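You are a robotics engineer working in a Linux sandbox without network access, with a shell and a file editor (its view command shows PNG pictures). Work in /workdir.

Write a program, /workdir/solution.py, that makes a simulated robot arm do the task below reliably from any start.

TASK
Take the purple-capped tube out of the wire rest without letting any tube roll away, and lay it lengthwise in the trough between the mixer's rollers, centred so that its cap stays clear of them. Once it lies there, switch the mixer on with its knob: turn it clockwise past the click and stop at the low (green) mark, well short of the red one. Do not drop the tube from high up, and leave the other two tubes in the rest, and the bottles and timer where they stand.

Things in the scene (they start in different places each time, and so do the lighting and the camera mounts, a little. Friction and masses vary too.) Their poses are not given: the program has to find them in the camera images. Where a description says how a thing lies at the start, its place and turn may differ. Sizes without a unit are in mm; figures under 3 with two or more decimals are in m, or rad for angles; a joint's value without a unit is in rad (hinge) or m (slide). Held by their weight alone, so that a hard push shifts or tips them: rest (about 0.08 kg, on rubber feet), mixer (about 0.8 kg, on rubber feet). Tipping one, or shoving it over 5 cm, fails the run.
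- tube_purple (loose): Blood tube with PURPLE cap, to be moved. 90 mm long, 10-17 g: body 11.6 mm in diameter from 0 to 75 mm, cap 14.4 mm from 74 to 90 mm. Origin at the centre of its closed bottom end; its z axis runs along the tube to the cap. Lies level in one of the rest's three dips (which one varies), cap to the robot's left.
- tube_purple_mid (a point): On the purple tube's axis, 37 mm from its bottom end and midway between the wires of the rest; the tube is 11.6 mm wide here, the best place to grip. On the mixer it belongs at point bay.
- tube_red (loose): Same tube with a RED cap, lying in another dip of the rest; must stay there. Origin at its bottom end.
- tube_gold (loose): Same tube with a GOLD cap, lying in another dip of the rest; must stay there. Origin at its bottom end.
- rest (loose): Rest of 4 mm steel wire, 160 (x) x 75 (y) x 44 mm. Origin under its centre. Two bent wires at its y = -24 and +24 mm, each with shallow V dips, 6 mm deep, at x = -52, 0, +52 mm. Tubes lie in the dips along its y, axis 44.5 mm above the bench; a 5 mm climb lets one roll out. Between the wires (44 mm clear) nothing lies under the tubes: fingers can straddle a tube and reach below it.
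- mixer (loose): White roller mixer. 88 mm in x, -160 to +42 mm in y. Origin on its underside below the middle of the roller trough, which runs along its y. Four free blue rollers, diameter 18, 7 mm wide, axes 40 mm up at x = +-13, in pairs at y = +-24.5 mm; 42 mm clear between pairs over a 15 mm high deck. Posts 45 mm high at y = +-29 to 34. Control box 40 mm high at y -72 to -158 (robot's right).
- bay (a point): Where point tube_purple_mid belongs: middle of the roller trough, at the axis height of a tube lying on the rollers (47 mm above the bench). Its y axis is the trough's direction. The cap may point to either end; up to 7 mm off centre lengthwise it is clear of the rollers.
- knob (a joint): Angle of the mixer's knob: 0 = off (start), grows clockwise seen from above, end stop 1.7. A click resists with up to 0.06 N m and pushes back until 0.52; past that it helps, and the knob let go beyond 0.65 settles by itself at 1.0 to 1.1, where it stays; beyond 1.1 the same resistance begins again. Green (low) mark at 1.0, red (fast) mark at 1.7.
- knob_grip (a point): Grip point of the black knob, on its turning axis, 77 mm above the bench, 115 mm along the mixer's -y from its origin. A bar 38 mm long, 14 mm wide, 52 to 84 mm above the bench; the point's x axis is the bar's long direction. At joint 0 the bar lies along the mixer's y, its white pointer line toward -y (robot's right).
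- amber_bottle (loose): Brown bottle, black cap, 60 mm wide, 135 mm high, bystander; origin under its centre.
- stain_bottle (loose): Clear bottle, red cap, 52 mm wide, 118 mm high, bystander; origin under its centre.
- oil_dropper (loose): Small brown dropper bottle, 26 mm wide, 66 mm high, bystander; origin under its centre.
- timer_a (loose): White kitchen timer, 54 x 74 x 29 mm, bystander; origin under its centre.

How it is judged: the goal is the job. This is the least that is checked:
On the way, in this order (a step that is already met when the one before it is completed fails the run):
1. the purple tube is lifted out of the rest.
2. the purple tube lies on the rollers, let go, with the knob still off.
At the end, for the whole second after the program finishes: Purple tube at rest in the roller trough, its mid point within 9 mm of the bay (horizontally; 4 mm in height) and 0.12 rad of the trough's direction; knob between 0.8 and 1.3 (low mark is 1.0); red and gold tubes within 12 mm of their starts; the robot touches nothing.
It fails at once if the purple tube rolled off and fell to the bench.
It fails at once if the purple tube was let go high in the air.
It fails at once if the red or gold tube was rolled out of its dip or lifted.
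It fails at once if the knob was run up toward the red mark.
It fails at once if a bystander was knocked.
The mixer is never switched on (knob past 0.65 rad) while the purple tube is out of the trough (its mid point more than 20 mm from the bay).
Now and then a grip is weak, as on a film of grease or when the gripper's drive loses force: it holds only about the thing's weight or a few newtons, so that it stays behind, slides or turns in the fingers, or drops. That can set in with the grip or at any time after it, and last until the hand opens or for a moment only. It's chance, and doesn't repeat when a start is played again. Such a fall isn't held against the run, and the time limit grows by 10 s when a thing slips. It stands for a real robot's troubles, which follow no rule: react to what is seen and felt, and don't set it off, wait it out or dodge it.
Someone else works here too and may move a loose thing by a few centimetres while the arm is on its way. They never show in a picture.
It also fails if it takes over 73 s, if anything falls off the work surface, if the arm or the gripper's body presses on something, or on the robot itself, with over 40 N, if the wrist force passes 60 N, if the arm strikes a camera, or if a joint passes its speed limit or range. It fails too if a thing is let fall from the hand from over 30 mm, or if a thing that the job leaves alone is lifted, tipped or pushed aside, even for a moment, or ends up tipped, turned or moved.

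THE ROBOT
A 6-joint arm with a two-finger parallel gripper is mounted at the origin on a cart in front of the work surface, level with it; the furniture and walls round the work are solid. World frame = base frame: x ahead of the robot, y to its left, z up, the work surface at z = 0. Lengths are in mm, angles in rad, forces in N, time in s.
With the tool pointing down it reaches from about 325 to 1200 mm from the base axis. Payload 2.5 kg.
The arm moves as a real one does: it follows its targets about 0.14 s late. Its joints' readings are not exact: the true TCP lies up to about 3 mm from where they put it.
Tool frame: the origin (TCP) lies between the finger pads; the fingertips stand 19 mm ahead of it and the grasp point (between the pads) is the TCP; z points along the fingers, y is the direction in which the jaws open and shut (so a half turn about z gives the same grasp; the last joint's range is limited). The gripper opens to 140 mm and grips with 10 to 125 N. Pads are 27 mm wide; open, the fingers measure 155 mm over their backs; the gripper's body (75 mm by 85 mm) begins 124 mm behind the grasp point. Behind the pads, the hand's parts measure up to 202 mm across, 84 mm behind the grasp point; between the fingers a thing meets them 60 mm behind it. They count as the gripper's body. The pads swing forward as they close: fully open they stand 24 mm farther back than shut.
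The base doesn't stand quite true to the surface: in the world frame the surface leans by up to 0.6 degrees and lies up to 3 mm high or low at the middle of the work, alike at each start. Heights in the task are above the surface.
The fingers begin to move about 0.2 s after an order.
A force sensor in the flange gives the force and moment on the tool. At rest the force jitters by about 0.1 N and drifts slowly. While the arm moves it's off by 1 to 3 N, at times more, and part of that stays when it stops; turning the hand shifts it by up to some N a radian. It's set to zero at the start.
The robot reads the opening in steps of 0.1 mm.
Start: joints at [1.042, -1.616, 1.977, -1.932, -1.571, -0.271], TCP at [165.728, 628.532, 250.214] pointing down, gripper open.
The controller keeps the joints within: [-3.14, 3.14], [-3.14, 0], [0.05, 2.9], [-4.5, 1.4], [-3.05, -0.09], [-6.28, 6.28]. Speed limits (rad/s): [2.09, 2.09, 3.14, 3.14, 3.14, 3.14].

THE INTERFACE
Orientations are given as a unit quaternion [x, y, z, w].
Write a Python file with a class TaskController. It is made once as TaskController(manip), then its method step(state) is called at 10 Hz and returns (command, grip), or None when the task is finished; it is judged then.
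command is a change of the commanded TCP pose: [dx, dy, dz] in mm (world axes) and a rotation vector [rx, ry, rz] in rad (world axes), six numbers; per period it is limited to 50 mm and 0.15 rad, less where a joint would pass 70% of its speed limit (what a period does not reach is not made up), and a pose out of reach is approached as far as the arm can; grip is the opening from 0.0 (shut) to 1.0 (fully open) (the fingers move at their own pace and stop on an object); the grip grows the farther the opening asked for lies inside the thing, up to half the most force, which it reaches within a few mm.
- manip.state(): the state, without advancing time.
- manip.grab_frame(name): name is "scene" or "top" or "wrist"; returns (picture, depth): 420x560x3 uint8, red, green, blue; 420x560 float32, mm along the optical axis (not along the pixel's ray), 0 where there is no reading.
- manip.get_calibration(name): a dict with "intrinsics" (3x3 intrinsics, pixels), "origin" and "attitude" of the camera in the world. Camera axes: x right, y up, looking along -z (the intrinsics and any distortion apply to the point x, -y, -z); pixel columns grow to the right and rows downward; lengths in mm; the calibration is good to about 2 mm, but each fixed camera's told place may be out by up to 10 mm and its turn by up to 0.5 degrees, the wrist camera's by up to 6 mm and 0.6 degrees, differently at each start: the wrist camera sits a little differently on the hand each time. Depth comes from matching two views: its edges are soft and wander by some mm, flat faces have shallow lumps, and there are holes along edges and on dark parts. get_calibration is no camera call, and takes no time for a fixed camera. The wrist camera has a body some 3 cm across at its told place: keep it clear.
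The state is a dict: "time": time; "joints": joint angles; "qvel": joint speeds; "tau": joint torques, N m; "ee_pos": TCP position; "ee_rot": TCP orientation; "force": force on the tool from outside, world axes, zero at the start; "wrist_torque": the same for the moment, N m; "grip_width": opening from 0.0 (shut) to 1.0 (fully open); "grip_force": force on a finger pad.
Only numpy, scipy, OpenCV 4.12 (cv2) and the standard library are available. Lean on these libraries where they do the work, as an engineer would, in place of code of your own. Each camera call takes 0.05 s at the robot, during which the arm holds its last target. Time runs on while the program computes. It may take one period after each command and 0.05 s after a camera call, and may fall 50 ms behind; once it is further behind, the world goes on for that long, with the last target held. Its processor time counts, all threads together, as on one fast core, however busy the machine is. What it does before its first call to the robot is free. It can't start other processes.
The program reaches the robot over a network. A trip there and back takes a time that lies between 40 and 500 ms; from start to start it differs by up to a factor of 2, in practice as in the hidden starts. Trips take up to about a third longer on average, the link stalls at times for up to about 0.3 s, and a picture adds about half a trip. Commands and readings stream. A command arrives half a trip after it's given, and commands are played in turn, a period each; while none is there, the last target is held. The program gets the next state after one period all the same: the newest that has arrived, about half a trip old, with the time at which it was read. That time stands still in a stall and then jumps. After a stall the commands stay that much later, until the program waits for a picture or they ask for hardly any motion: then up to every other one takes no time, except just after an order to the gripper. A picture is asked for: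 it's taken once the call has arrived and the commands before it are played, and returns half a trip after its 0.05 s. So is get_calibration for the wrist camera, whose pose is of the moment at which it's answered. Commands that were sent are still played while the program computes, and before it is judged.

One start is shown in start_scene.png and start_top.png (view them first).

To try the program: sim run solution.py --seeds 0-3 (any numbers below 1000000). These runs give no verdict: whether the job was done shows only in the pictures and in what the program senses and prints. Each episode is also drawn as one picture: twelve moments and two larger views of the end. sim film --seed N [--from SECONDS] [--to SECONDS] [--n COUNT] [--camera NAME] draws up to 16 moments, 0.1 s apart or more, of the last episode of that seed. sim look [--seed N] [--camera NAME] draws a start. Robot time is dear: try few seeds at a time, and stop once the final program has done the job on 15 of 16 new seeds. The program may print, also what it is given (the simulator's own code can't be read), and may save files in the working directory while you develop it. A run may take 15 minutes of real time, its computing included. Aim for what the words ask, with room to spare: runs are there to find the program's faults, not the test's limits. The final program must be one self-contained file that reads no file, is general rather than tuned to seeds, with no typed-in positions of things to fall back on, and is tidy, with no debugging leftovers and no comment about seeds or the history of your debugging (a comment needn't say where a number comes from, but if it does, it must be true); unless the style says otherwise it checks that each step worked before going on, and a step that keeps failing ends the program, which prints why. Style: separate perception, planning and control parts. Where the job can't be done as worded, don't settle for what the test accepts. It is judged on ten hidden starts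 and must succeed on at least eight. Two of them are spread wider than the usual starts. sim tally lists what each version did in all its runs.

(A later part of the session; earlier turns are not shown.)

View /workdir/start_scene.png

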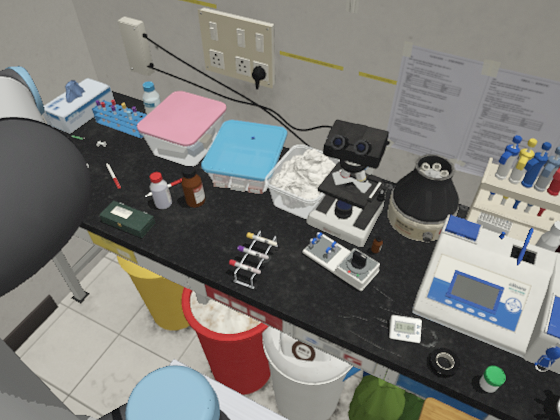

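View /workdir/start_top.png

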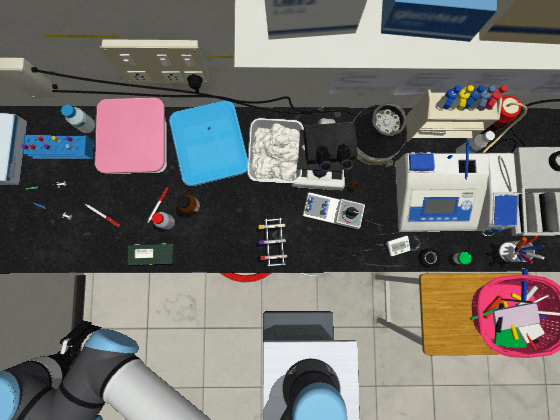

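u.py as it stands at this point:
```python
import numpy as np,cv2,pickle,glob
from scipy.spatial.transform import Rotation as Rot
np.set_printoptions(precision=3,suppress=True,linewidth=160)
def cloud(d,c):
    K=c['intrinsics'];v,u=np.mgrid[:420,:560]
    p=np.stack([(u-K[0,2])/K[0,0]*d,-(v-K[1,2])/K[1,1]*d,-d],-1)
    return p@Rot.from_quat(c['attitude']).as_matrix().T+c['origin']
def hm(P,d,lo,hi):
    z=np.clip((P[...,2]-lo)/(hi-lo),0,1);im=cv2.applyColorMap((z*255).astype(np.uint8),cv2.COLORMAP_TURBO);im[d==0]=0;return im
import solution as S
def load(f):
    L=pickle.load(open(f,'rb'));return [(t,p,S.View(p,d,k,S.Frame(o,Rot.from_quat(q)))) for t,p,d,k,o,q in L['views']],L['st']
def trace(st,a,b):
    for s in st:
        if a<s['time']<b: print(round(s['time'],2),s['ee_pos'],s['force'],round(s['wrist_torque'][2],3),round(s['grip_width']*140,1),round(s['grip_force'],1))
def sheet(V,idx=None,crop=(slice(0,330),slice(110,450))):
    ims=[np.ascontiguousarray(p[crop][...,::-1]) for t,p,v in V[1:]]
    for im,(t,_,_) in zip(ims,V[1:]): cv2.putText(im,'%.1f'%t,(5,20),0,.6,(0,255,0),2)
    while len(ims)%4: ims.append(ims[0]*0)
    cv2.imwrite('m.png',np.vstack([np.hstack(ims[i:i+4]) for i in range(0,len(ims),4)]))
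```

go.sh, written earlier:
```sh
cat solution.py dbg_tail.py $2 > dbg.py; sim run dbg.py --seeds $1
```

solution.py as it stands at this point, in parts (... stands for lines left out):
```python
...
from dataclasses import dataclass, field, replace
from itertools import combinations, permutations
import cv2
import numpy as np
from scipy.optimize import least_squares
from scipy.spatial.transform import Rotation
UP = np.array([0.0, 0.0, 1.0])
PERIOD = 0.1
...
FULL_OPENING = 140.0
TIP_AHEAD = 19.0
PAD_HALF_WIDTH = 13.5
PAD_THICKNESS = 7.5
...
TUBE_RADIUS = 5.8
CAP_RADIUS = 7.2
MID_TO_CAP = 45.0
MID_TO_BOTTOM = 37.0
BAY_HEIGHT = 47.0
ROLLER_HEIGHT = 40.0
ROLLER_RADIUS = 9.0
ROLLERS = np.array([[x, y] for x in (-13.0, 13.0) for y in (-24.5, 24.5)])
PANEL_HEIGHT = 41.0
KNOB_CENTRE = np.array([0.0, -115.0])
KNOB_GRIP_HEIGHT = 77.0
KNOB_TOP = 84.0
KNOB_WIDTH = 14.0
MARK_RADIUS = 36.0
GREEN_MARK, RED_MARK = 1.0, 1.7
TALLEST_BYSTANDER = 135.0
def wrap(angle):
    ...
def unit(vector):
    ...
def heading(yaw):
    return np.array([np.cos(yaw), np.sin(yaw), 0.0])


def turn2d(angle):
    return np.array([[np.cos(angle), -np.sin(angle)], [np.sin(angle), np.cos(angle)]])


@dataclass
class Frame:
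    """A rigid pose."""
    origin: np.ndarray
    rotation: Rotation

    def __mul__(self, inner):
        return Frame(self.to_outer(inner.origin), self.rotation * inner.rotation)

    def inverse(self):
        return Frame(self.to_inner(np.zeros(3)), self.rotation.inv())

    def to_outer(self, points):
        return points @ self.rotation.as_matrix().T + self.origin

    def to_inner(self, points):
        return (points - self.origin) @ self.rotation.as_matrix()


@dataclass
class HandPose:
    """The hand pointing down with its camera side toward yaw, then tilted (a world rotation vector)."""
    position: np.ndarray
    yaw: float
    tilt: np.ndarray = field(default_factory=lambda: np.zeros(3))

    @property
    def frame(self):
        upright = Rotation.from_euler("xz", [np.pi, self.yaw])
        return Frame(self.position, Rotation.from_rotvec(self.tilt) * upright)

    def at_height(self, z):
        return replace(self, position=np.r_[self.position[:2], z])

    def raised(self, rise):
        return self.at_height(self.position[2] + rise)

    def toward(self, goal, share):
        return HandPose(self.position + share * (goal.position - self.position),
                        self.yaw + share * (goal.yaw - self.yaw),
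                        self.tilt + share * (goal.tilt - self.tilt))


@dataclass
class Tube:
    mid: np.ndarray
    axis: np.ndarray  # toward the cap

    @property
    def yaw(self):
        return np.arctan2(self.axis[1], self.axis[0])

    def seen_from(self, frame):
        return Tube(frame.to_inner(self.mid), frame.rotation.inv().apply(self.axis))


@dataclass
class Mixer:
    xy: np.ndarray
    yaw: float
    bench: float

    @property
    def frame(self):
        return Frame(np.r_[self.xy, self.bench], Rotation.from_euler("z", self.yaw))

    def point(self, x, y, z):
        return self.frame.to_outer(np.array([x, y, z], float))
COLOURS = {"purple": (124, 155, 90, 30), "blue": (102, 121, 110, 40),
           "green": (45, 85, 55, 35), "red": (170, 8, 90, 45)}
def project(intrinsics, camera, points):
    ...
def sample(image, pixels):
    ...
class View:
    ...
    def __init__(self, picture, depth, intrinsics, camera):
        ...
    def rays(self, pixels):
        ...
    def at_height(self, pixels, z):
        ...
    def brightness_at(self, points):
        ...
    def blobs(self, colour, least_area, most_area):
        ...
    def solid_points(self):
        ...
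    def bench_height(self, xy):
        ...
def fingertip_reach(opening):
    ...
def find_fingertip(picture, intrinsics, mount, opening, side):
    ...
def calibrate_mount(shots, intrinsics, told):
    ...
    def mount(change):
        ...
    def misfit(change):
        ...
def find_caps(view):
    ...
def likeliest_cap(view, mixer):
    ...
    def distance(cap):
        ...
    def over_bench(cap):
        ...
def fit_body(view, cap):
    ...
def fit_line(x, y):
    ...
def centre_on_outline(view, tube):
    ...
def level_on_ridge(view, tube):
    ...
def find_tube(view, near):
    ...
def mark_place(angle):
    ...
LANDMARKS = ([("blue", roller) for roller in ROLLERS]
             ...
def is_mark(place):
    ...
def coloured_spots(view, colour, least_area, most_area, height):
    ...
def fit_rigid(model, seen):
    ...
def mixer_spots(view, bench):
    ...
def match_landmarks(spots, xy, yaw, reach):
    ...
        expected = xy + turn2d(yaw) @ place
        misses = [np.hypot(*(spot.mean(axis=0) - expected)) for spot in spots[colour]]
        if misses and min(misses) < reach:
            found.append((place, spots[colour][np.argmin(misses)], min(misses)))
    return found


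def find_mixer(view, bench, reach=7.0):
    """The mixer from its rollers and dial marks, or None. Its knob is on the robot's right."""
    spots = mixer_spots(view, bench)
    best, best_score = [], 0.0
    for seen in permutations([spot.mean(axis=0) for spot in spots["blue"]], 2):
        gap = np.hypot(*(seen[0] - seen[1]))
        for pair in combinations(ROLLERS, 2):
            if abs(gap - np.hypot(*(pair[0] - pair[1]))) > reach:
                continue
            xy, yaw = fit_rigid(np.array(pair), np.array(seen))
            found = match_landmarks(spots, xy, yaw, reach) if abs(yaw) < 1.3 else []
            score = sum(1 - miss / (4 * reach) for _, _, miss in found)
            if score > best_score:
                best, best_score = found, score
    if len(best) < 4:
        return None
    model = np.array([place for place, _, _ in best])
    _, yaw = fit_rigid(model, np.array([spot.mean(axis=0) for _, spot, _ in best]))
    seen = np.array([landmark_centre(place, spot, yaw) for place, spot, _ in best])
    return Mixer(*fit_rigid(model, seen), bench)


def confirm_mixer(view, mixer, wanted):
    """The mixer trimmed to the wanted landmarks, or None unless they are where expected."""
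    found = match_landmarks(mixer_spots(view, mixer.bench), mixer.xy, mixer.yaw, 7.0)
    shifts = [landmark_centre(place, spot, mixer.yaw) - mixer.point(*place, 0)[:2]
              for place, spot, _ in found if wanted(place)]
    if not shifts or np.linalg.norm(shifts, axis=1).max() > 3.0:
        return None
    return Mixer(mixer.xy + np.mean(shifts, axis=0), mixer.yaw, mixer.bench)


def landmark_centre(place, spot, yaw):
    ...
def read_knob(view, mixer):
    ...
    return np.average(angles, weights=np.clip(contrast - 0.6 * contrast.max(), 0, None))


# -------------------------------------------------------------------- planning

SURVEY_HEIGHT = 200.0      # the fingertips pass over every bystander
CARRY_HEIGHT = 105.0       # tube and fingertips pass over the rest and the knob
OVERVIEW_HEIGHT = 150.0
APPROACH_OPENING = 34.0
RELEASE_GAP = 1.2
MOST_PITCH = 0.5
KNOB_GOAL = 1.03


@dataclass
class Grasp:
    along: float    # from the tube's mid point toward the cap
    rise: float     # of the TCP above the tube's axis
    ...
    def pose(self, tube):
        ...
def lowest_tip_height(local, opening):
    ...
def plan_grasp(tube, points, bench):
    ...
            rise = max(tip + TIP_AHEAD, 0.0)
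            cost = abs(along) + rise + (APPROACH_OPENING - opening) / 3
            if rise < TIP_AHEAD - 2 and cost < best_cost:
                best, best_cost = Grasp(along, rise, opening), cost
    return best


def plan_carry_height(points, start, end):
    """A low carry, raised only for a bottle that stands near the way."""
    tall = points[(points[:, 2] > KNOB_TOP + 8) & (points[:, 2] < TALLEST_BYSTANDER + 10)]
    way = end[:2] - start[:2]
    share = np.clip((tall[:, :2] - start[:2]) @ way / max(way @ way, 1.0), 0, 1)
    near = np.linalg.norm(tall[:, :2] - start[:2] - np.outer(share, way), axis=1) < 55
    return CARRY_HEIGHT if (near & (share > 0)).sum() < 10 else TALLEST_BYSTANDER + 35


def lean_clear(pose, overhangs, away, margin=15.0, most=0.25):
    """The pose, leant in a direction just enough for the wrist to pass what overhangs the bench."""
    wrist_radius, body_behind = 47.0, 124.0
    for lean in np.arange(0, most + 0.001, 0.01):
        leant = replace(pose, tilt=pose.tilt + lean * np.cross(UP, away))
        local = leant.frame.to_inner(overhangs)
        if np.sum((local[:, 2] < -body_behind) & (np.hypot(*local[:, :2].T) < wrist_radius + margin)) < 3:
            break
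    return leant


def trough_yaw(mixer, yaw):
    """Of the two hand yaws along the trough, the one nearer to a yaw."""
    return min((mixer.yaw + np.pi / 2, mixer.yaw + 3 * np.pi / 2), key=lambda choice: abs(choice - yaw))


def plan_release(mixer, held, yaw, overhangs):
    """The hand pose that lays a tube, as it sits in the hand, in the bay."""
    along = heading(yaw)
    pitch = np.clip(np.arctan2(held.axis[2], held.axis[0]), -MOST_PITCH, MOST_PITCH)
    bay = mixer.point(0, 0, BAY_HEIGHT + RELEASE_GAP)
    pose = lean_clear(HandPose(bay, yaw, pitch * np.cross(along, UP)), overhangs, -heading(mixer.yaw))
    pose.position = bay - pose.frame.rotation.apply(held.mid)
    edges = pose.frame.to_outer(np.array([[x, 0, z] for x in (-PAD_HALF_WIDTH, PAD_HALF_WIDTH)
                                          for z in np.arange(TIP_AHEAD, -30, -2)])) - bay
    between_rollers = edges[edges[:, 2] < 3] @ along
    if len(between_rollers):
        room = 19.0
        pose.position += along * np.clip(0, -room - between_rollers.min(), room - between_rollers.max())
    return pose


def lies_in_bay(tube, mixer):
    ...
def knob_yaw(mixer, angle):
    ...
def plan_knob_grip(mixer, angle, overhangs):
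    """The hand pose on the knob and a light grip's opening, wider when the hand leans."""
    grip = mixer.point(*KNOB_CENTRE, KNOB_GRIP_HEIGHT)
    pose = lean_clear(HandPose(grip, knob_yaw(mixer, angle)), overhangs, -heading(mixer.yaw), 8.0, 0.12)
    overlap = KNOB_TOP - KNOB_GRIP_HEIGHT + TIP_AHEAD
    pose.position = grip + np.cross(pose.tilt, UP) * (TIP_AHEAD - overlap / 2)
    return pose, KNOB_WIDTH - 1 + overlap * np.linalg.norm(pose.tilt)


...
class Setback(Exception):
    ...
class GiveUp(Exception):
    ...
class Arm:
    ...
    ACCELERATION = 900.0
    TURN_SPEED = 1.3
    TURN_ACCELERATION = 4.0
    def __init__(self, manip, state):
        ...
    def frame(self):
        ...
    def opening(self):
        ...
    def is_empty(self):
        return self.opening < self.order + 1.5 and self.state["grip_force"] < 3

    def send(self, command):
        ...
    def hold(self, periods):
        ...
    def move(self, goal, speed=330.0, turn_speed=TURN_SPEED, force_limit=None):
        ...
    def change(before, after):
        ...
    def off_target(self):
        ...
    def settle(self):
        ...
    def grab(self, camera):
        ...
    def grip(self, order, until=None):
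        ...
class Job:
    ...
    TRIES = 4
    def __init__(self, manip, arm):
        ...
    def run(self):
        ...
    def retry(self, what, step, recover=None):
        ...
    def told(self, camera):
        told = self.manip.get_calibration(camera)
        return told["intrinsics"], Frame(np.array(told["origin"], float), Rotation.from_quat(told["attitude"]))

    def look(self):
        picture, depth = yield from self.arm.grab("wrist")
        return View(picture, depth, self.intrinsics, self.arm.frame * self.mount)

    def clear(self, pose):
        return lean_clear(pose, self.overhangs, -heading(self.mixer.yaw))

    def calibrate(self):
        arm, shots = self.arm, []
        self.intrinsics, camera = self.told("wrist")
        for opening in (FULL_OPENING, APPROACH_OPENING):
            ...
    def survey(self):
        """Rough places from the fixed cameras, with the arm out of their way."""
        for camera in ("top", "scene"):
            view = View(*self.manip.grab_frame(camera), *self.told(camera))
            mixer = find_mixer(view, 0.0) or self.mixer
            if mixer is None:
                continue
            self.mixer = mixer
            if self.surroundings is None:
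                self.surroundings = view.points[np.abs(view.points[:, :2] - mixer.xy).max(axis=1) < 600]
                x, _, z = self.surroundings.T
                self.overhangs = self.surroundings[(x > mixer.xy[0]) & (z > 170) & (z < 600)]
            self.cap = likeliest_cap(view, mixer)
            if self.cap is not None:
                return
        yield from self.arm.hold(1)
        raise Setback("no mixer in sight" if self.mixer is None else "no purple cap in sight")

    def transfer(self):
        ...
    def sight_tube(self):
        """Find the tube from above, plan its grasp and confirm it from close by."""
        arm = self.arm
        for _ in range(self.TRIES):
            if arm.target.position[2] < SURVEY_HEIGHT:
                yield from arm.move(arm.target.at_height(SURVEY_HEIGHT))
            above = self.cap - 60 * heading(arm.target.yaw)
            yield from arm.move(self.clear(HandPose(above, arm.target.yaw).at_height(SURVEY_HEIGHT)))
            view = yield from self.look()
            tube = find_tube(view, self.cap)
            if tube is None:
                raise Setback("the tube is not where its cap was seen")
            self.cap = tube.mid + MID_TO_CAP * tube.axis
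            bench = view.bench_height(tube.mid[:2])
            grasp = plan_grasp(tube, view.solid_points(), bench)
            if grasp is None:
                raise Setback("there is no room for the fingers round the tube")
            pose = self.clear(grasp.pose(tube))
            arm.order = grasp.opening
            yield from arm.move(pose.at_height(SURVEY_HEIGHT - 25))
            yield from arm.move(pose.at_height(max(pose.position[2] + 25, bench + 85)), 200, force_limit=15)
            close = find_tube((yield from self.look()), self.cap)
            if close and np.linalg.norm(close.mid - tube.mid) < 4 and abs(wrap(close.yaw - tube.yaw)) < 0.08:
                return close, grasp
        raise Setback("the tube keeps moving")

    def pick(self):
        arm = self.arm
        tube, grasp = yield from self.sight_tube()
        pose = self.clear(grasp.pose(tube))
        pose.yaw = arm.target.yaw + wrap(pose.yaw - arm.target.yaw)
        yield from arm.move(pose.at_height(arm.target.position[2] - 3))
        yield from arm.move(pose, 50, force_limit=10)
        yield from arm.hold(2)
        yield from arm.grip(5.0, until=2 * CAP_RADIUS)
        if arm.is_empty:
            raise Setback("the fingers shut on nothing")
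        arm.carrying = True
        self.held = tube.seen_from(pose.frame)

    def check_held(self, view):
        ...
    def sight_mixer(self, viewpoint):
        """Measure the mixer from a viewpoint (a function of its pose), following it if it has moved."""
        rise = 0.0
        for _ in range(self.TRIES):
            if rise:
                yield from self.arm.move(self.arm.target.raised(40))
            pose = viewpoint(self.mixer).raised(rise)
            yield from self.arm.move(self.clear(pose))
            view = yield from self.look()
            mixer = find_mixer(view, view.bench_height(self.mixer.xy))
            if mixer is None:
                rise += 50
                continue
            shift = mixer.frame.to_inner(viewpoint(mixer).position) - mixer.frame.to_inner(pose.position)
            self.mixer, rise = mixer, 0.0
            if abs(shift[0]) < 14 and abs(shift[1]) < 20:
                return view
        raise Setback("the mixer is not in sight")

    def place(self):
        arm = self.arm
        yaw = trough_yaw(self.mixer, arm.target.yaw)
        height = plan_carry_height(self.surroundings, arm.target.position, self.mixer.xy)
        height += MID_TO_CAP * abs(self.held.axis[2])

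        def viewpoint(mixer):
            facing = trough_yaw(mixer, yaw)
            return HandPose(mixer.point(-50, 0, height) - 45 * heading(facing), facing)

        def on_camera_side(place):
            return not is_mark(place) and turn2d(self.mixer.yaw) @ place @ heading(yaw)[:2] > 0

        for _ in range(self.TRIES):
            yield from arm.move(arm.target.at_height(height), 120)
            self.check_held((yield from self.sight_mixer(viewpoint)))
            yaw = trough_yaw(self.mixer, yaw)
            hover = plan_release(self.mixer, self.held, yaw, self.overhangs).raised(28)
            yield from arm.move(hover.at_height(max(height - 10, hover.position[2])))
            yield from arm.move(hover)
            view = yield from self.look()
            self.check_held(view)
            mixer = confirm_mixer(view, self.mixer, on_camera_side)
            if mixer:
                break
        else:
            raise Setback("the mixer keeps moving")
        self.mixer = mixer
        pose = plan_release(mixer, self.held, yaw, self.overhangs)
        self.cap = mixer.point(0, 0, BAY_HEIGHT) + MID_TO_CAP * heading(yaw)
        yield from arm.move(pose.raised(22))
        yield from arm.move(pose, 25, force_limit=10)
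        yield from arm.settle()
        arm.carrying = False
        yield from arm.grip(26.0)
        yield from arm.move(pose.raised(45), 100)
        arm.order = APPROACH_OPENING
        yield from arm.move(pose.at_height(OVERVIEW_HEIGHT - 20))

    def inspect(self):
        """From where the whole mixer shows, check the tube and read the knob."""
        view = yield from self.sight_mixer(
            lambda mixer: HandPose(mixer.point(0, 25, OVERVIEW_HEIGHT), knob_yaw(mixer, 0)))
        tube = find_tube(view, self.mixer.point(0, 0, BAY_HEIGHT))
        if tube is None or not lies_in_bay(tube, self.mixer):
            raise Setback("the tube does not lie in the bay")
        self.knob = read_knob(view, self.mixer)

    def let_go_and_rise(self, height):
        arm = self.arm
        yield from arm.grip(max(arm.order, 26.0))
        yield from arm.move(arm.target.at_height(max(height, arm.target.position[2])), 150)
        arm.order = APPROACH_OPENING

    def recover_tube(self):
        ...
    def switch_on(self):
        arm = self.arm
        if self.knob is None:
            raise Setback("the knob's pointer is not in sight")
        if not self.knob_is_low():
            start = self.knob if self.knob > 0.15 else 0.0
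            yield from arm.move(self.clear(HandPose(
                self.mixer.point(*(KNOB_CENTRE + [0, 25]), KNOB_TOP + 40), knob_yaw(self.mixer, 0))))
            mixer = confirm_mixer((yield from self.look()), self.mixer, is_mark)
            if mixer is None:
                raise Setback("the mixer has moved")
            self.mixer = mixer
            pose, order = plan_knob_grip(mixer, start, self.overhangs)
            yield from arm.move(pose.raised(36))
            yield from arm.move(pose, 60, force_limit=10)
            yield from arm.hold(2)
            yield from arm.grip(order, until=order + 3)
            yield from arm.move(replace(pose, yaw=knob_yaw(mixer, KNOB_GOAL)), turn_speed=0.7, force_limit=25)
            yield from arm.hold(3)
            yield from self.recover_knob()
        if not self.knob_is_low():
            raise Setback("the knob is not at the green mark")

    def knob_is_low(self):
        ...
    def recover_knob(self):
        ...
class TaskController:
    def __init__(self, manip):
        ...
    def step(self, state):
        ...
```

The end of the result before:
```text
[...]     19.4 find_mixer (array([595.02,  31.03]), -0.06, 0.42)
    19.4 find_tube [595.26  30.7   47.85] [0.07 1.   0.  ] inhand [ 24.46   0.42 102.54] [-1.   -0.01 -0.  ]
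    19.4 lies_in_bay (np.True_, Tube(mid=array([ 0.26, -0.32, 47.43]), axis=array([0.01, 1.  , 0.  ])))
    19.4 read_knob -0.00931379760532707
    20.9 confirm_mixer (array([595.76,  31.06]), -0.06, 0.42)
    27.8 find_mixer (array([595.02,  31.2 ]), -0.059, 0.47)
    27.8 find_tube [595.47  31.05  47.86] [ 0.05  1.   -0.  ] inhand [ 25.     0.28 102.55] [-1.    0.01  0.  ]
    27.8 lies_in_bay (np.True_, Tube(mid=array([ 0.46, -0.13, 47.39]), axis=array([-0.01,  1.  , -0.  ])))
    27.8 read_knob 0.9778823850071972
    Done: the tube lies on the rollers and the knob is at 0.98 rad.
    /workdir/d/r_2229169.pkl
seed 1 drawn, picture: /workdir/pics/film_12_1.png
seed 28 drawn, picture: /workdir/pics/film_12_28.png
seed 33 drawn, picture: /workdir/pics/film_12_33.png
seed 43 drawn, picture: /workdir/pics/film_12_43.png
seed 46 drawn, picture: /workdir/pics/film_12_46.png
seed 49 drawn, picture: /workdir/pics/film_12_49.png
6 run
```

```bash
cd /workdir; python3 -c "
from u import *
V,st=load('d/r_2228142.pkl');V2,_=load('d/r_2228506.pkl')
v=V[1][2];tb=S.find_tube(v,np.array([640,300,45]));l=S.Frame(tb.mid,Rot.from_euler('z',tb.yaw)).to_inner(v.solid_points())
for y in range(-110,-20,5):
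  k=(abs(l[:,0])<22)&(l[:,1]>y)&(l[:,1]<y+5)
  print(y,k.sum() and np.sort(l[k,2])[-4:])
a=np.hstack([V[1][1],V2[3][1],V2[5][1]])[...,::-1]
b=np.hstack([cv2.resize(V2[i][1][60:270,150:430],None,fx=2,fy=2)[...,::-1] for i in (3,5,7)])
cv2.imwrite('m.png',np.vstack([a,b]))
o=pickle.load(open('d/p1.pkl','rb'))
F=lambda p,q:S.Frame(np.array(p),Rot.from_quat(q))
K=o[0][2]['intrinsics'];told=F(o[0][3]['ee_pos'],o[0][3]['ee_rot']).inverse()*F(o[0][2]['origin'],o[0][2]['attitude'])
m=S.calibrate_mount([(o[0][0],140),(o[1][0],40)],K,told)
v=S.View(o[1][0],o[1][1],K,m);d=v.depth
ok=cv2.erode(((d>0)&(d<240)).astype(np.uint8),np.ones((5,5)))>0;P=v.cloud[ok]
for z in range(20,-130,-5):
    k=(P[:,2]<z)&(P[:,2]>z-5)&(P[:,0]>0)
    if k.sum()>3: print(z,19-z,k.sum(),P[k,0].max().round(),np.percentile(abs(P[k,1]),[99])-20)
"
```

View /workdir/m.png

```text
-110 [49.796 49.891 49.922 50.322]
-105 [49.967 50.037 50.165 50.215]
-100 [50.029 50.08  50.334 50.763]
-95 [50.088 50.134 50.158 50.774]
-90 [49.829 50.241 50.344 50.68 ]
-85 [50.17  50.243 50.312 50.93 ]
-80 [50.278 50.292 50.497 50.629]
-75 [50.088 50.128 50.193 50.235]
-70 [50.491 50.514 50.818 50.847]
-65 [50.653 50.776 50.949 51.332]
-60 [52.328 52.386 52.41  52.596]
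-55 [52.202 52.434 52.449 53.233]
-50 [51.605 51.648 51.742 51.763]
-45 [-43.792 -43.728 -43.726 -43.532]
-40 [-43.29  -43.283 -43.279 -43.014]
-35 [-43.23  -42.984 -42.741 -42.692]
-30 [-37.151 -36.985 -36.671  -7.537]
-25 [-38.233 -37.348 -35.543  -7.533]
10 9 10 15.0 [3.29]
5 14 25 15.0 [4.887]
0 19 44 15.0 [4.751]
-5 24 60 15.0 [4.964]
-10 29 65 14.0 [4.804]
-15 34 69 15.0 [4.605]
-20 39 58 15.0 [4.382]
-25 44 53 15.0 [10.344]
-30 49 74 15.0 [10.256]
-35 54 73 15.0 [10.658]
-40 59 73 15.0 [9.585]
-45 64 80 17.0 [7.299]
-50 69 258 21.0 [12.108]
-55 74 247 15.0 [23.745]
-60 79 625 15.0 [28.93]
-65 84 396 14.0 [28.819]
-70 89 410 14.0 [30.228]
-75 94 406 14.0 [31.071]
-80 99 408 15.0 [31.466]
-85 104 661 14.0 [32.119]
-90 109 704 14.0 [32.609]
-95 114 813 14.0 [32.975]
-100 119 970 14.0 [33.321]
-105 124 948 14.0 [34.199]
-110 129 744 15.0 [33.843]
-115 134 947 19.0 [35.347]
-120 139 1257 19.0 [35.495]
-125 144 2105 19.0 [36.484]
```

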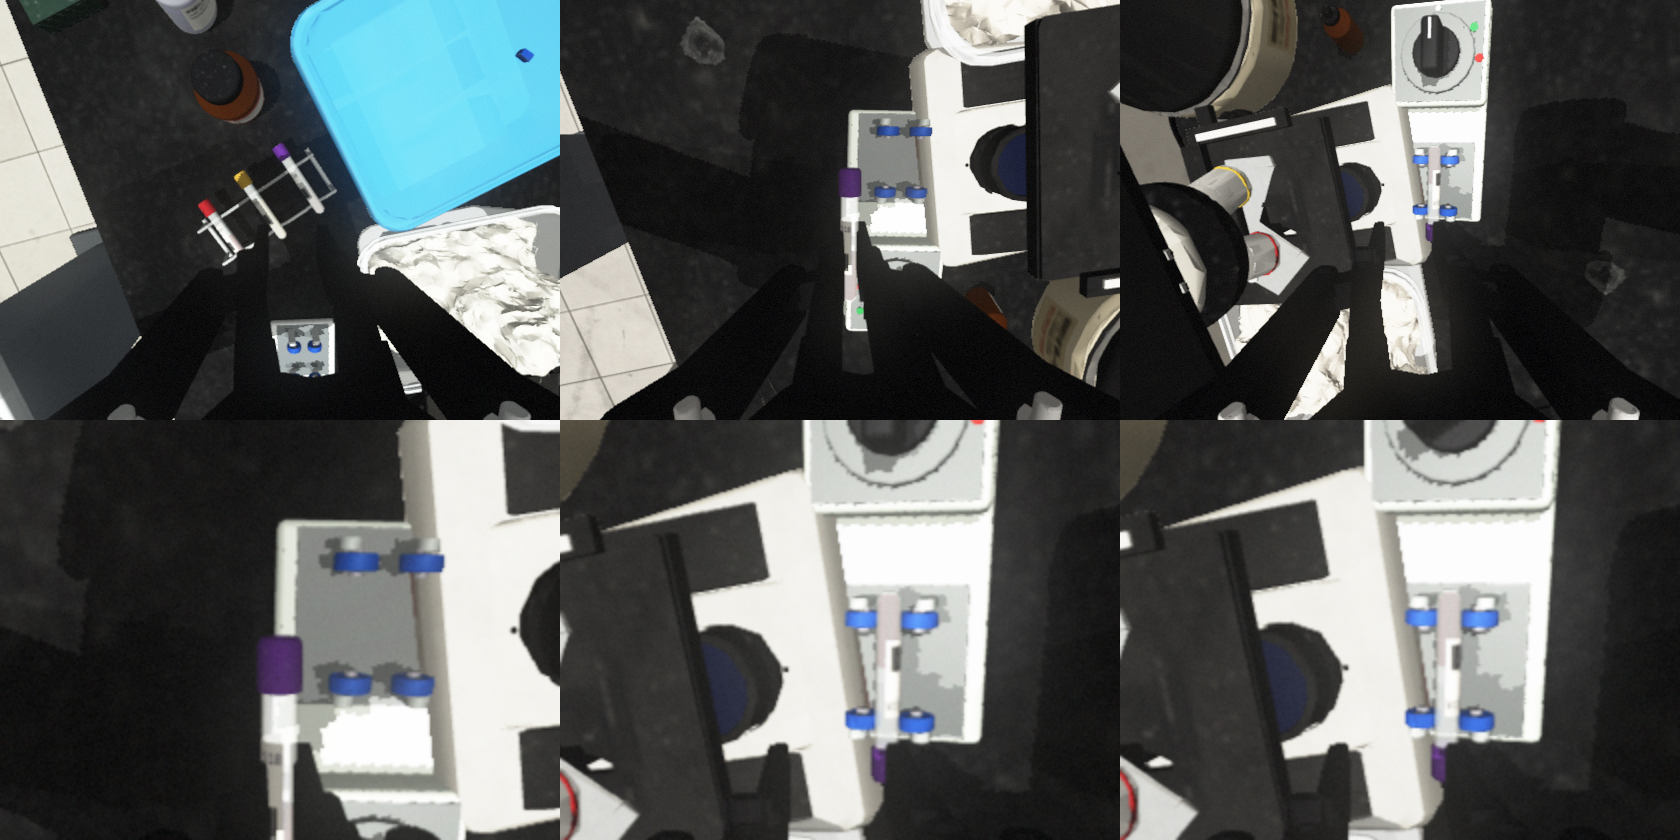

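```bash
cd /workdir; python3 - <<'E'
s=open('solution.py').read()
def rep(a,b):
    global s
    assert s.count(a)==1,a
    s=s.replace(a,b)
def between(a,b,new):
    global s
    i=s.index(a);j=s.index(b,i);s=s[:i]+new+s[j:]
between("@dataclass\nclass Grasp","def plan_carry_height",'''@dataclass
class Grasp:
    along: float    # from the tube's mid point toward the cap
    roll: float     # of the hand about the tube
    rise: float     # of the TCP above the tube's axis
    opening: float

    def pose(self, tube):
        tilt = self.roll * heading(tube.yaw)
        position = tube.mid + self.along * tube.axis + Rotation.from_rotvec(tilt).apply(self.rise * UP)
        return HandPose(position, MIDDLE_YAW + wrap(tube.yaw - MIDDLE_YAW), tilt)


def lowest_tip_height(local, opening):
    """How far down the fingertips can go among points given in the hand's frame."""
    along, across, height = np.abs(local[:, 0]), np.abs(local[:, 1]), -local[:, 2]
    # Fingertips, fingers, knuckles, links and body: height above the tips, half length, half width
    tiers = ((0, 15.5, opening / 2 + 9), (38, 15.5, opening / 2 + 14), (66, 22, opening / 2 + 34),
             (95, 22, opening / 2 + 39), (135, 42, 60))
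    limits = np.concatenate([height[(along < length) & (across < width) & (across > 11)] - above
                             for above, length, width in tiers])
    strays = 4
    return np.sort(limits)[-strays] + 0.5 if len(limits) >= strays else -np.inf


def plan_grasp(tube, points, bench):
    """The deepest, most central and upright grasp that the surroundings leave room for, or None."""
    points = points[(points[:, 2] < TALLEST_BYSTANDER + 20) & (np.hypot(*(points - tube.mid)[:, :2].T) < 95)]
    styles = [(0.0, opening) for opening in (APPROACH_OPENING, 26.0, 19.0)] + [(-0.2, 26.0), (0.2, 26.0)]
    best, best_cost = None, np.inf
    for along in sorted(np.arange(-20.0, 17, 2), key=abs):
        for roll, opening in styles:
            cost = abs(along) + 15 * abs(roll) + (APPROACH_OPENING - opening) / 3
            if cost >= best_cost:
                continue
            hand = Grasp(along, roll, 0.0, opening).pose(tube).frame
            over_bench = bench + 2 + abs(roll) * (opening / 2 + PAD_THICKNESS) - hand.origin[2]
            rise = max(TIP_AHEAD + max(lowest_tip_height(hand.to_inner(points), opening), over_bench), 0.0)
            if rise < TIP_AHEAD - 2 and cost + rise < best_cost:
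                best, best_cost = Grasp(along, roll, rise, opening), cost + rise
    return best


''')
between("def lean_clear","def trough_yaw",'''def lean_clear(pose, overhangs, mixer, drop=0.0, margin=15.0, most=0.25):
    """The pose, leant toward the robot just enough to pass what overhangs the bench.

    The hand leans about the point that lies `drop` below the TCP."""
    # Wrist and camera: centre in the hand's frame, radius, distance behind the TCP
    parts = (((0, 0), 47, 124), ((79, -7), 20, 185))
    for lean in np.arange(0, most + 0.001, 0.01):
        tilt = lean * np.cross(heading(mixer.yaw), UP)
        shift = Rotation.from_rotvec(tilt).apply(drop * UP) - drop * UP
        leant = HandPose(pose.position + shift, pose.yaw, pose.tilt + tilt)
        local = leant.frame.to_inner(overhangs)
        if sum(np.sum((local[:, 2] < -behind) & (np.hypot(*(local[:, :2] - centre).T) < radius + margin))
               for centre, radius, behind in parts) < 3:
            break
    return leant


''')
rep("overhangs, -heading(mixer.yaw))\n","overhangs, mixer)\n")
rep("overhangs, -heading(mixer.yaw), 8.0, 0.12)","overhangs, mixer, margin=8.0, most=0.12)")
rep('''    def clear(self, pose):
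        return lean_clear(pose, self.overhangs, -heading(self.mixer.yaw))''','''    def clear(self, pose, aim_height=BAY_HEIGHT):
        return lean_clear(pose, self.overhangs, self.mixer, pose.position[2] - aim_height)''')
s=s.replace("self.clear(grasp.pose(tube))","self.clear(grasp.pose(tube), tube.mid[2])")
rep('''KNOB_TOP + 40), knob_yaw(self.mixer, 0))))''','''KNOB_TOP + 40), knob_yaw(self.mixer, 0)), KNOB_TOP))''')
rep("OVERVIEW_HEIGHT = 150.0","OVERVIEW_HEIGHT = 175.0")
rep("mixer.point(0, 25, OVERVIEW_HEIGHT)","mixer.point(0, 32, OVERVIEW_HEIGHT)")
rep("pose.at_height(OVERVIEW_HEIGHT - 20)","pose.at_height(KNOB_TOP + 45)")
rep("KNOB_GOAL = 1.03","KNOB_GOAL = 1.05\nMIDDLE_YAW = 2.24          # hand yaws within half a turn of this suit the last joint's range")
rep("APPROACH_OPENING = 34.0\n","APPROACH_OPENING = 34.0\nRELEASE_OPENING = 26.0\nTUBE_GRIP = 10.2           # a light grip, so that the tube gives way before a force grows large\n")
rep("arm.grip(26.0)","arm.grip(RELEASE_OPENING)")
rep("max(arm.order, 26.0)","max(arm.order, RELEASE_OPENING)")
rep("self.opening < self.order + 1.5 and","self.opening < self.order + 0.4 and")
between("        yield from arm.grip(5.0","        arm.carrying = True",'''        for _ in range(self.TRIES):
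            yield from arm.grip(TUBE_GRIP, until=2 * CAP_RADIUS)
            if arm.is_empty:
                raise Setback("the fingers shut on nothing")
            if arm.state["grip_force"] > 6:
                break
            yield from arm.grip(grasp.opening)
        else:
            raise Setback("the fingers do not press on the tube")
''')
between("        height = plan_carry_height","        def on_camera_side",'''        height = plan_carry_height(self.surroundings, arm.target.position, self.mixer.point(-50, 0, 0))

        def viewpoint(mixer):
            """Beside the trough, where the held tube hides no roller."""
            facing = trough_yaw(mixer, yaw)
            return HandPose(mixer.point(-50, 0, height + overhang(self.held)) - 45 * heading(facing), facing)

''')
rep("arm.move(arm.target.at_height(height), 120)","arm.move(arm.target.at_height(height + overhang(self.held)), 120)")
rep('''self.overhangs).raised(28)
''','''self.overhangs)
            hover = hover.raised(28 + end_drop(hover.frame.rotation.apply(self.held.axis)))
''')
s=s.replace("overhang(self.held)","end_drop(self.held.axis)")
rep('''def plan_release(''','''def end_drop(axis):
    """How far a slanting tube's lower end can lie under its mid point."""
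    return (MID_TO_CAP + 8) * abs(axis[2])


def plan_release(''')
rep('''        yield from arm.move(pose.raised(22))
        yield from arm.move(pose, 25, force_limit=10)
''','''        # The rollers press level what slant the hand's pitch does not make up for.
        slant = end_drop(pose.frame.rotation.apply(self.held.axis))
        yield from arm.move(pose.raised(22 + slant))
        yield from arm.move(pose, 25, force_limit=25 if slant > 2 else 10)
''')
# robust mixer fit
between("    if len(best) < 4:","def confirm_mixer",'''    if len(best) < least_landmarks:
        return None
    model = np.array([place for place, _, _ in best])
    _, yaw = fit_rigid(model, np.array([spot.mean(axis=0) for _, spot, _ in best]))
    seen = np.array([landmark_centre(place, spot, yaw) for place, spot, _ in best])
    while True:
        xy, yaw = fit_rigid(model, seen)
        misses = np.linalg.norm(model @ turn2d(yaw).T + xy - seen, axis=1)
        if misses.max() < 1.5 or len(model) <= least_landmarks:
            return Mixer(xy, yaw, bench)
        model, seen = (np.delete(points, misses.argmax(), axis=0) for points in (model, seen))


''')
rep("def find_mixer(view, bench, reach=7.0):","def find_mixer(view, bench, least_landmarks, reach=7.0):")
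rep("find_mixer(view, 0.0) or","find_mixer(view, 0.0, 4) or")
rep("find_mixer(view, view.bench_height(self.mixer.xy))","find_mixer(view, view.bench_height(self.mixer.xy), 3)")
open('solution.py','w').write(s)
E
cat > f_drop.py <<'E'
# fault injection: fingers part briefly during the first carry
_s0=TaskController.step; _D={'n':0}
def _s1(s,state):
    r=_s0(s,state)
    if r and s.arm.carrying and _D['n']<4 and (_D['n'] or s.arm.target.position[1]<_D.setdefault('y',s.arm.target.position[1])-DROP_AFTER):
        _D['n']+=1; return r[0],16/140
    return r
TaskController.step=_s1
DROP_AFTER=90
E
cat > f_tilt.py <<'E'
# fault injection: first grasp is pitched and off-centre without the program knowing
_pose=Grasp.pose; _pick=Job.pick; _F={'on':True}
def _pk2(s):
    st=Job.sight_tube
    def st2(s):
        t,g=yield from st(s)
        if _F['on']:
            def p(tube):
                q=_pose(g,tube); q.tilt=q.tilt+0.45*np.cross(UP,heading(tube.yaw)); q.position=q.position+8*UP; return q
            g.pose=p
        return t,g
    s.sight_tube=lambda:st2(s)
    yield from _pick(s)
    if _F['on']: s.held=Tube(np.zeros(3),np.array([1.,0,0]))
    _F['on']=False
Job.pick=_pk2
MOST_PITCH=0.15
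E
sh go.sh 49 | cut -c1-190;  sh go.sh 3,5 f_drop.py| cut -c1-190; sh go.sh 4 f_tilt.py | cut -c1-190
```

```text
seed 49: ran (32.58 s, 0.51 s of it while the program computed)
  peaks (forces smoothed over 0.04 s; joint_speed as a share of its limit): {'wrist_N': 2.64, 'joint_speed': 0.39}; upsets: ['mixer was moved 26 mm at 11.1 s']
  printed:
    1.6 calibrate_mount [-0.77 -1.66  1.24]
    1.6 find_mixer (array([597.52,  43.59]), -0.21, 0.0)
    5.1 find_tube [647.32 269.39  42.34] [-0.33  0.94 -0.  ] inhand [ 18.18  17.98 157.65] [ 0.83 -0.56  0.  ]
    5.1 plan_grasp Grasp(along=np.float64(0.0), roll=0.0, rise=0.0, opening=19.0)
    7.3 find_tube [647.99 269.5   42.83] [-0.33  0.94 -0.  ] inhand [-0.11  0.67 39.6 ] [1. 0. 0.]
    9.7 plan_carry_height 105.0
    12.0 find_mixer (array([602.2 ,  69.58]), -0.218, -0.72)
    13.2 find_mixer (array([601.99,  68.99]), -0.226, -0.97)
    13.2 find_tube [544.07  36.11 104.73] [ 0.19  0.98 -0.01] inhand [-0.25  0.5  -0.24] [ 1.   -0.02  0.01]
    13.2 plan_release HandPose(position=array([601.99,  68.99,  47.23]), yaw=np.float64(1.3445855147662478), tilt=array([ 0., -0.,  0.]))
    14.9 find_tube [602.69  68.78  75.38] [ 0.2   0.98 -0.  ] inhand [-0.05  0.74 -0.16] [ 1.   -0.03  0.  ]
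    14.9 confirm_mixer (array([601.34,  68.89]), -0.226, -0.97)
    14.9 plan_release HandPose(position=array([601.34,  68.89,  47.23]), yaw=np.float64(1.3445855147662478), tilt=array([ 0., -0.,  0.]))
    21.8 find_mixer (array([601.6 ,  70.18]), -0.222, -0.85)
    21.8 find_tube [601.25  70.22  46.52] [0.22 0.97 0.  ] inhand [ 30.72   0.39 127.5 ] [-1.  0. -0.]
    21.8 lies_in_bay (np.True_, Tube(mid=array([-0.35, -0.04, 47.37]), axis=array([0., 1., 0.])))
    21.8 read_knob 0.013164459220817722
    23.4 confirm_mixer (array([602.4 ,  70.19]), -0.222, -0.85)
    30.6 find_mixer (array([601.33,  70.21]), -0.221, -0.86)
    30.6 find_tube [601.27  70.39  46.57] [ 0.23  0.97 -0.  ] inhand [ 32.04   1.14 127.57] [-1.   -0.01  0.  ]
    30.6 lies_in_bay (np.True_, Tube(mid=array([-0.1 ,  0.16, 47.43]), axis=array([ 0.01,  1.  , -0.  ])))
    30.6 read_knob 1.0057387715300403
    Done: the tube lies on the rollers and the knob is at 1.01 rad.
    /workdir/d/r_2231022.pkl
seed 49 drawn, picture: /workdir/pics/film_13_49.png
1 run
seed 3: ran (52.97 s, 0.65 s of it while the program computed)
  peaks (forces smoothed over 0.04 s; joint_speed as a share of its limit): {'wrist_N': 2.88, 'joint_speed': 0.4}; upsets: ['mixer was moved 25 mm at 17.8 s']
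  printed:
    1.4 calibrate_mount [1.53 0.15 2.79]
    1.4 find_mixer (array([562.56, -60.37]), 0.124, 0.0)
    4.6 find_tube [570.9  260.49  42.54] [-0.22  0.97 -0.  ] inhand [ 23.58  15.8  157.45] [ 0.89 -0.46  0.  ]
    4.6 plan_grasp Grasp(along=np.float64(0.0), roll=0.0, rise=0.0, opening=34.0)
    6.7 find_tube [571.25 260.17  43.13] [-0.22  0.97 -0.  ] inhand [-0.39  0.28 39.61] [ 1. -0.  0.]
    9.0 plan_carry_height 105.0
    9.7 s, laying the tube on the rollers: the tube slipped out of the fingers
    12.4 find_tube [570.65 260.74  42.82] [-0.22  0.98 -0.01] inhand [ 15.21  -0.02 157.19] [1.   0.   0.01]
    12.4 plan_grasp Grasp(along=np.float64(0.0), roll=0.0, rise=0.0, opening=34.0)
    14.3 find_tube [571.24 260.38  43.17] [-0.22  0.98 -0.01] inhand [-0.48  0.5  39.8 ] [1.   0.   0.01]
    16.5 plan_carry_height 105.0
    18.5 s, laying the tube on the rollers: the tube slipped out of the fingers
    24.0 find_mixer (array([549.68, -38.93]), 0.124, 0.0)
    27.0 find_tube [530.03 116.47   5.35] [-0.26  0.97  0.02] inhand [ 28.62  17.09 194.65] [ 0.87 -0.49 -0.02]
    27.0 plan_grasp Grasp(along=np.float64(0.0), roll=0.0, rise=np.float64(15.454305725387595), opening=34.0)
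    29.2 find_tube [530.05 116.12   5.82] [-0.25  0.97  0.01] inhand [-0.34 -0.06 78.07] [ 1.    0.   -0.01]
    32.0 plan_carry_height 105.0
    34.2 find_mixer (array([547.34, -28.4 ]), 0.104, 0.59)
    34.2 find_tube [506.   -90.01  90.59] [-0.14  0.99  0.02] inhand [-0.29  0.33 15.18] [ 1.   -0.02 -0.02]
    34.2 plan_release HandPose(position=array([547.32, -28.17,  64.24]), yaw=np.float64(1.674711315841669), tilt=array([-0.01, -0.  ,  0.  ]))
    35.7 find_tube [547.85 -28.62  77.06] [-0.12  0.99  0.  ] inhand [-0.28  0.49 15.18] [ 1.   -0.02 -0.01]
    35.7 confirm_mixer (array([546.57, -28.44]), 0.104, 0.59)
    35.7 plan_release HandPose(position=array([546.55, -28.21,  64.24]), yaw=np.float64(1.674711315841669), tilt=array([-0.01, -0.  ,  0.  ]))
    42.5 find_mixer (array([546.67, -27.84]), 0.112, 0.23)
    42.5 find_tube [546.92 -27.9   47.8 ] [-0.11  0.99 -0.  ] inhand [ 31.5   -0.41 127.79] [-1.    0.01  0.  ]
    42.5 lies_in_bay (np.True_, Tube(mid=array([ 0.24, -0.09, 47.57]), axis=array([-0.,  1., -0.])))
    42.5 read_knob 0.02929003931749359
    44.0 confirm_mixer (array([547.7, -27.7]), 0.112, 0.23)
    51.1 find_mixer (array([546.76, -27.95]), 0.11, 0.23)
    51.1 find_tube [546.61 -28.2   47.64] [-0.1   0.99 -0.  ] inhand [ 32.37   1.14 127.59] [-1.   -0.01  0.  ]
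    51.1 lies_in_bay (np.True_, Tube(mid=array([-0.17, -0.23, 47.41]), axis=array([ 0.01,  1.  , -0.  ])))
    51.1 read_knob 1.021738663171944
    Done: the tube lies on the rollers and the knob is at 1.02 rad.
    /workdir/d/r_2232210.pkl
seed 5: ran (51.03 s, 0.78 s of it while the program computed)
  peaks (forces smoothed over 0.04 s; joint_speed as a share of its limit): {'wrist_N': 3.03, 'joint_speed': 0.4}
  printed:
    1.3 calibrate_mount [-2.42 -1.49 -1.59]
    1.3 find_mixer (array([545.96, -69.6 ]), 0.097, 0.0)
    4.1 find_tube [530.87 359.29  42.34] [-0.34  0.94 -0.01] inhand [ 19.94  23.16 157.66] [ 0.82 -0.57  0.01]
    4.1 plan_grasp Grasp(along=np.float64(0.0), roll=0.0, rise=0.0, opening=34.0)
    6.3 find_tube [531.05 359.31  42.79] [-0.35  0.94 -0.01] inhand [-0.04  0.2  40.  ] [ 1.   -0.    0.01]
    8.5 plan_carry_height 105.0
    9.1 s, laying the tube on the rollers: the tube slipped out of the fingers
    11.8 find_tube [530.65 359.56  42.71] [-0.34  0.94 -0.01] inhand [ 15.11   0.07 157.28] [1.   0.   0.01]
    11.8 plan_grasp Grasp(along=np.float64(0.0), roll=0.0, rise=0.0, opening=34.0)
    13.5 find_tube [531.1  359.11  42.8 ] [-0.35  0.94 -0.01] inhand [-0.57  0.27 40.28] [ 1.   -0.    0.01]
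    15.8 plan_carry_height 105.0
    17.8 s, laying the tube on the rollers: the tube slipped out of the fingers
    22.8 find_mixer (array([545.99, -69.65]), 0.093, 0.0)
    25.4 find_tube [499.55 214.16   5.22] [-0.32  0.95  0.01] inhand [ 20.31  22.03 194.77] [ 0.84 -0.55 -0.01]
    25.4 plan_grasp Grasp(along=np.float64(0.0), roll=0.0, rise=np.float64(15.220690543488455), opening=34.0)
    27.6 find_tube [499.63 213.59   5.53] [-0.32  0.95  0.01] inhand [-0.57 -0.09 78.36] [ 1.   -0.   -0.01]
    30.2 plan_carry_height 105.0
    32.9 find_mixer (array([545.31, -68.4 ]), 0.088, 1.62)
    32.9 find_tube [ 500.8  -119.11   90.37] [-0.14  0.99  0.01] inhand [-0.06  0.42 15.3 ] [ 1.   -0.05 -0.01]
    32.9 plan_release HandPose(position=array([545.29, -68.2 ,  65.04]), yaw=np.float64(1.659244615547053), tilt=array([-0.01, -0.  ,  0.  ]))
    34.2 find_tube [545.86 -68.33  77.72] [-0.12  0.99  0.  ] inhand [ 0.01  0.57 15.31] [ 1.   -0.03 -0.02]
    34.2 confirm_mixer (array([544.43, -68.3 ]), 0.088, 1.62)
    34.2 plan_release HandPose(position=array([544.42, -68.1 ,  65.04]), yaw=np.float64(1.659244615547053), tilt=array([-0.01, -0.  ,  0.  ]))
    40.8 find_mixer (array([544.81, -67.58]), 0.103, 1.42)
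    40.8 find_tube [545.17 -67.52  48.81] [-0.11  0.99 -0.  ] inhand [ 31.28  -0.82 127.8 ] [-1.    0.03  0.  ]
    40.8 lies_in_bay (np.True_, Tube(mid=array([ 0.36,  0.03, 47.4 ]), axis=array([-0.01,  1.  , -0.  ])))
    40.8 read_knob 0.023950347567241095
    42.4 confirm_mixer (array([545.48, -67.5 ]), 0.103, 1.42)
    49.3 find_mixer (array([544.51, -67.58]), 0.102, 1.41)
    49.3 find_tube [545.32 -68.03  48.59] [-0.11  0.99 -0.  ] inhand [ 32.5    0.22 127.82] [-1.  0.  0.]
    49.3 lies_in_bay (np.True_, Tube(mid=array([ 0.76, -0.53, 47.18]), axis=array([-0.01,  1.  , -0.  ])))
    49.3 read_knob 1.030836566466311
    Done: the tube lies on the rollers and the knob is at 1.03 rad.
    /workdir/d/r_2232197.pkl
seed 3 drawn, picture: /workdir/pics/film_15_3.png
seed 5 drawn, picture: /workdir/pics/film_15_5.png
2 run
seed 4: ran (30.6 s, 0.44 s of it while the program computed)
  peaks (forces smoothed over 0.04 s; joint_speed as a share of its limit): {'wrist_N': 8.97, 'joint_speed': 0.51}
  printed:
    1.4 calibrate_mount [ 0.71  0.02 -4.09]
    1.4 find_mixer (array([567.67, -15.14]), -0.21, 0.0)
    4.7 find_tube [479.41 155.55  44.  ] [ 0.3   0.95 -0.01] inhand [ 12.3    2.83 156.  ] [1.   0.04 0.01]
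    4.7 plan_grasp Grasp(along=np.float64(0.0), roll=0.0, rise=0.0, opening=34.0)
    6.5 find_tube [479.32 155.72  44.28] [ 0.3   0.95 -0.01] inhand [ 0.14 -0.13 40.07] [1.   0.   0.01]
    9.2 plan_carry_height 105.0
    11.0 find_mixer (array([573.58, -17.24]), -0.196, 0.81)
    11.0 find_tube [509.79 -47.06  96.89] [0.18 0.89 0.42] inhand [1.71 0.07 8.11] [ 0.91 -0.01 -0.42]
    11.0 plan_release HandPose(position=array([573.49, -17.72,  57.28]), yaw=np.float64(1.3748452359368328), tilt=array([-0.15,  0.03,  0.  ]))
    12.5 find_tube [573.89 -17.24  91.85] [0.17 0.94 0.29] inhand [1.78 0.32 8.19] [ 0.9  -0.02 -0.43]
    12.5 confirm_mixer (array([572.56, -18.43]), -0.196, 0.81)
    12.5 plan_release HandPose(position=array([572.46, -18.9 ,  57.28]), yaw=np.float64(1.3748452359368328), tilt=array([-0.15,  0.03,  0.  ]))
    20.1 find_mixer (array([572.94, -16.61]), -0.195, 0.89)
    20.1 find_tube [573.09 -16.31  48.23] [0.2  0.98 0.  ] inhand [ 29.82  -0.1  127.59] [-1. -0. -0.]
    20.1 lies_in_bay (np.True_, Tube(mid=array([ 0.08,  0.32, 47.34]), axis=array([0.01, 1.  , 0.  ])))
    20.1 read_knob 0.01811224105439222
    21.6 confirm_mixer (array([573.68, -16.57]), -0.195, 0.89)
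    28.8 find_mixer (array([573.  , -16.65]), -0.196, 0.86)
    28.8 find_tube [573.05 -16.42  48.05] [0.2  0.98 0.  ] inhand [ 31.97   0.65 127.84] [-1.   -0.01 -0.  ]
    28.8 lies_in_bay (np.True_, Tube(mid=array([ 0.01,  0.24, 47.19]), axis=array([0., 1., 0.])))
    28.8 read_knob 1.0302812177953125
    Done: the tube lies on the rollers and the knob is at 1.03 rad.
    /workdir/d/r_2232854.pkl
seed 4 drawn, picture: /workdir/pics/film_16_4.png
1 run
```

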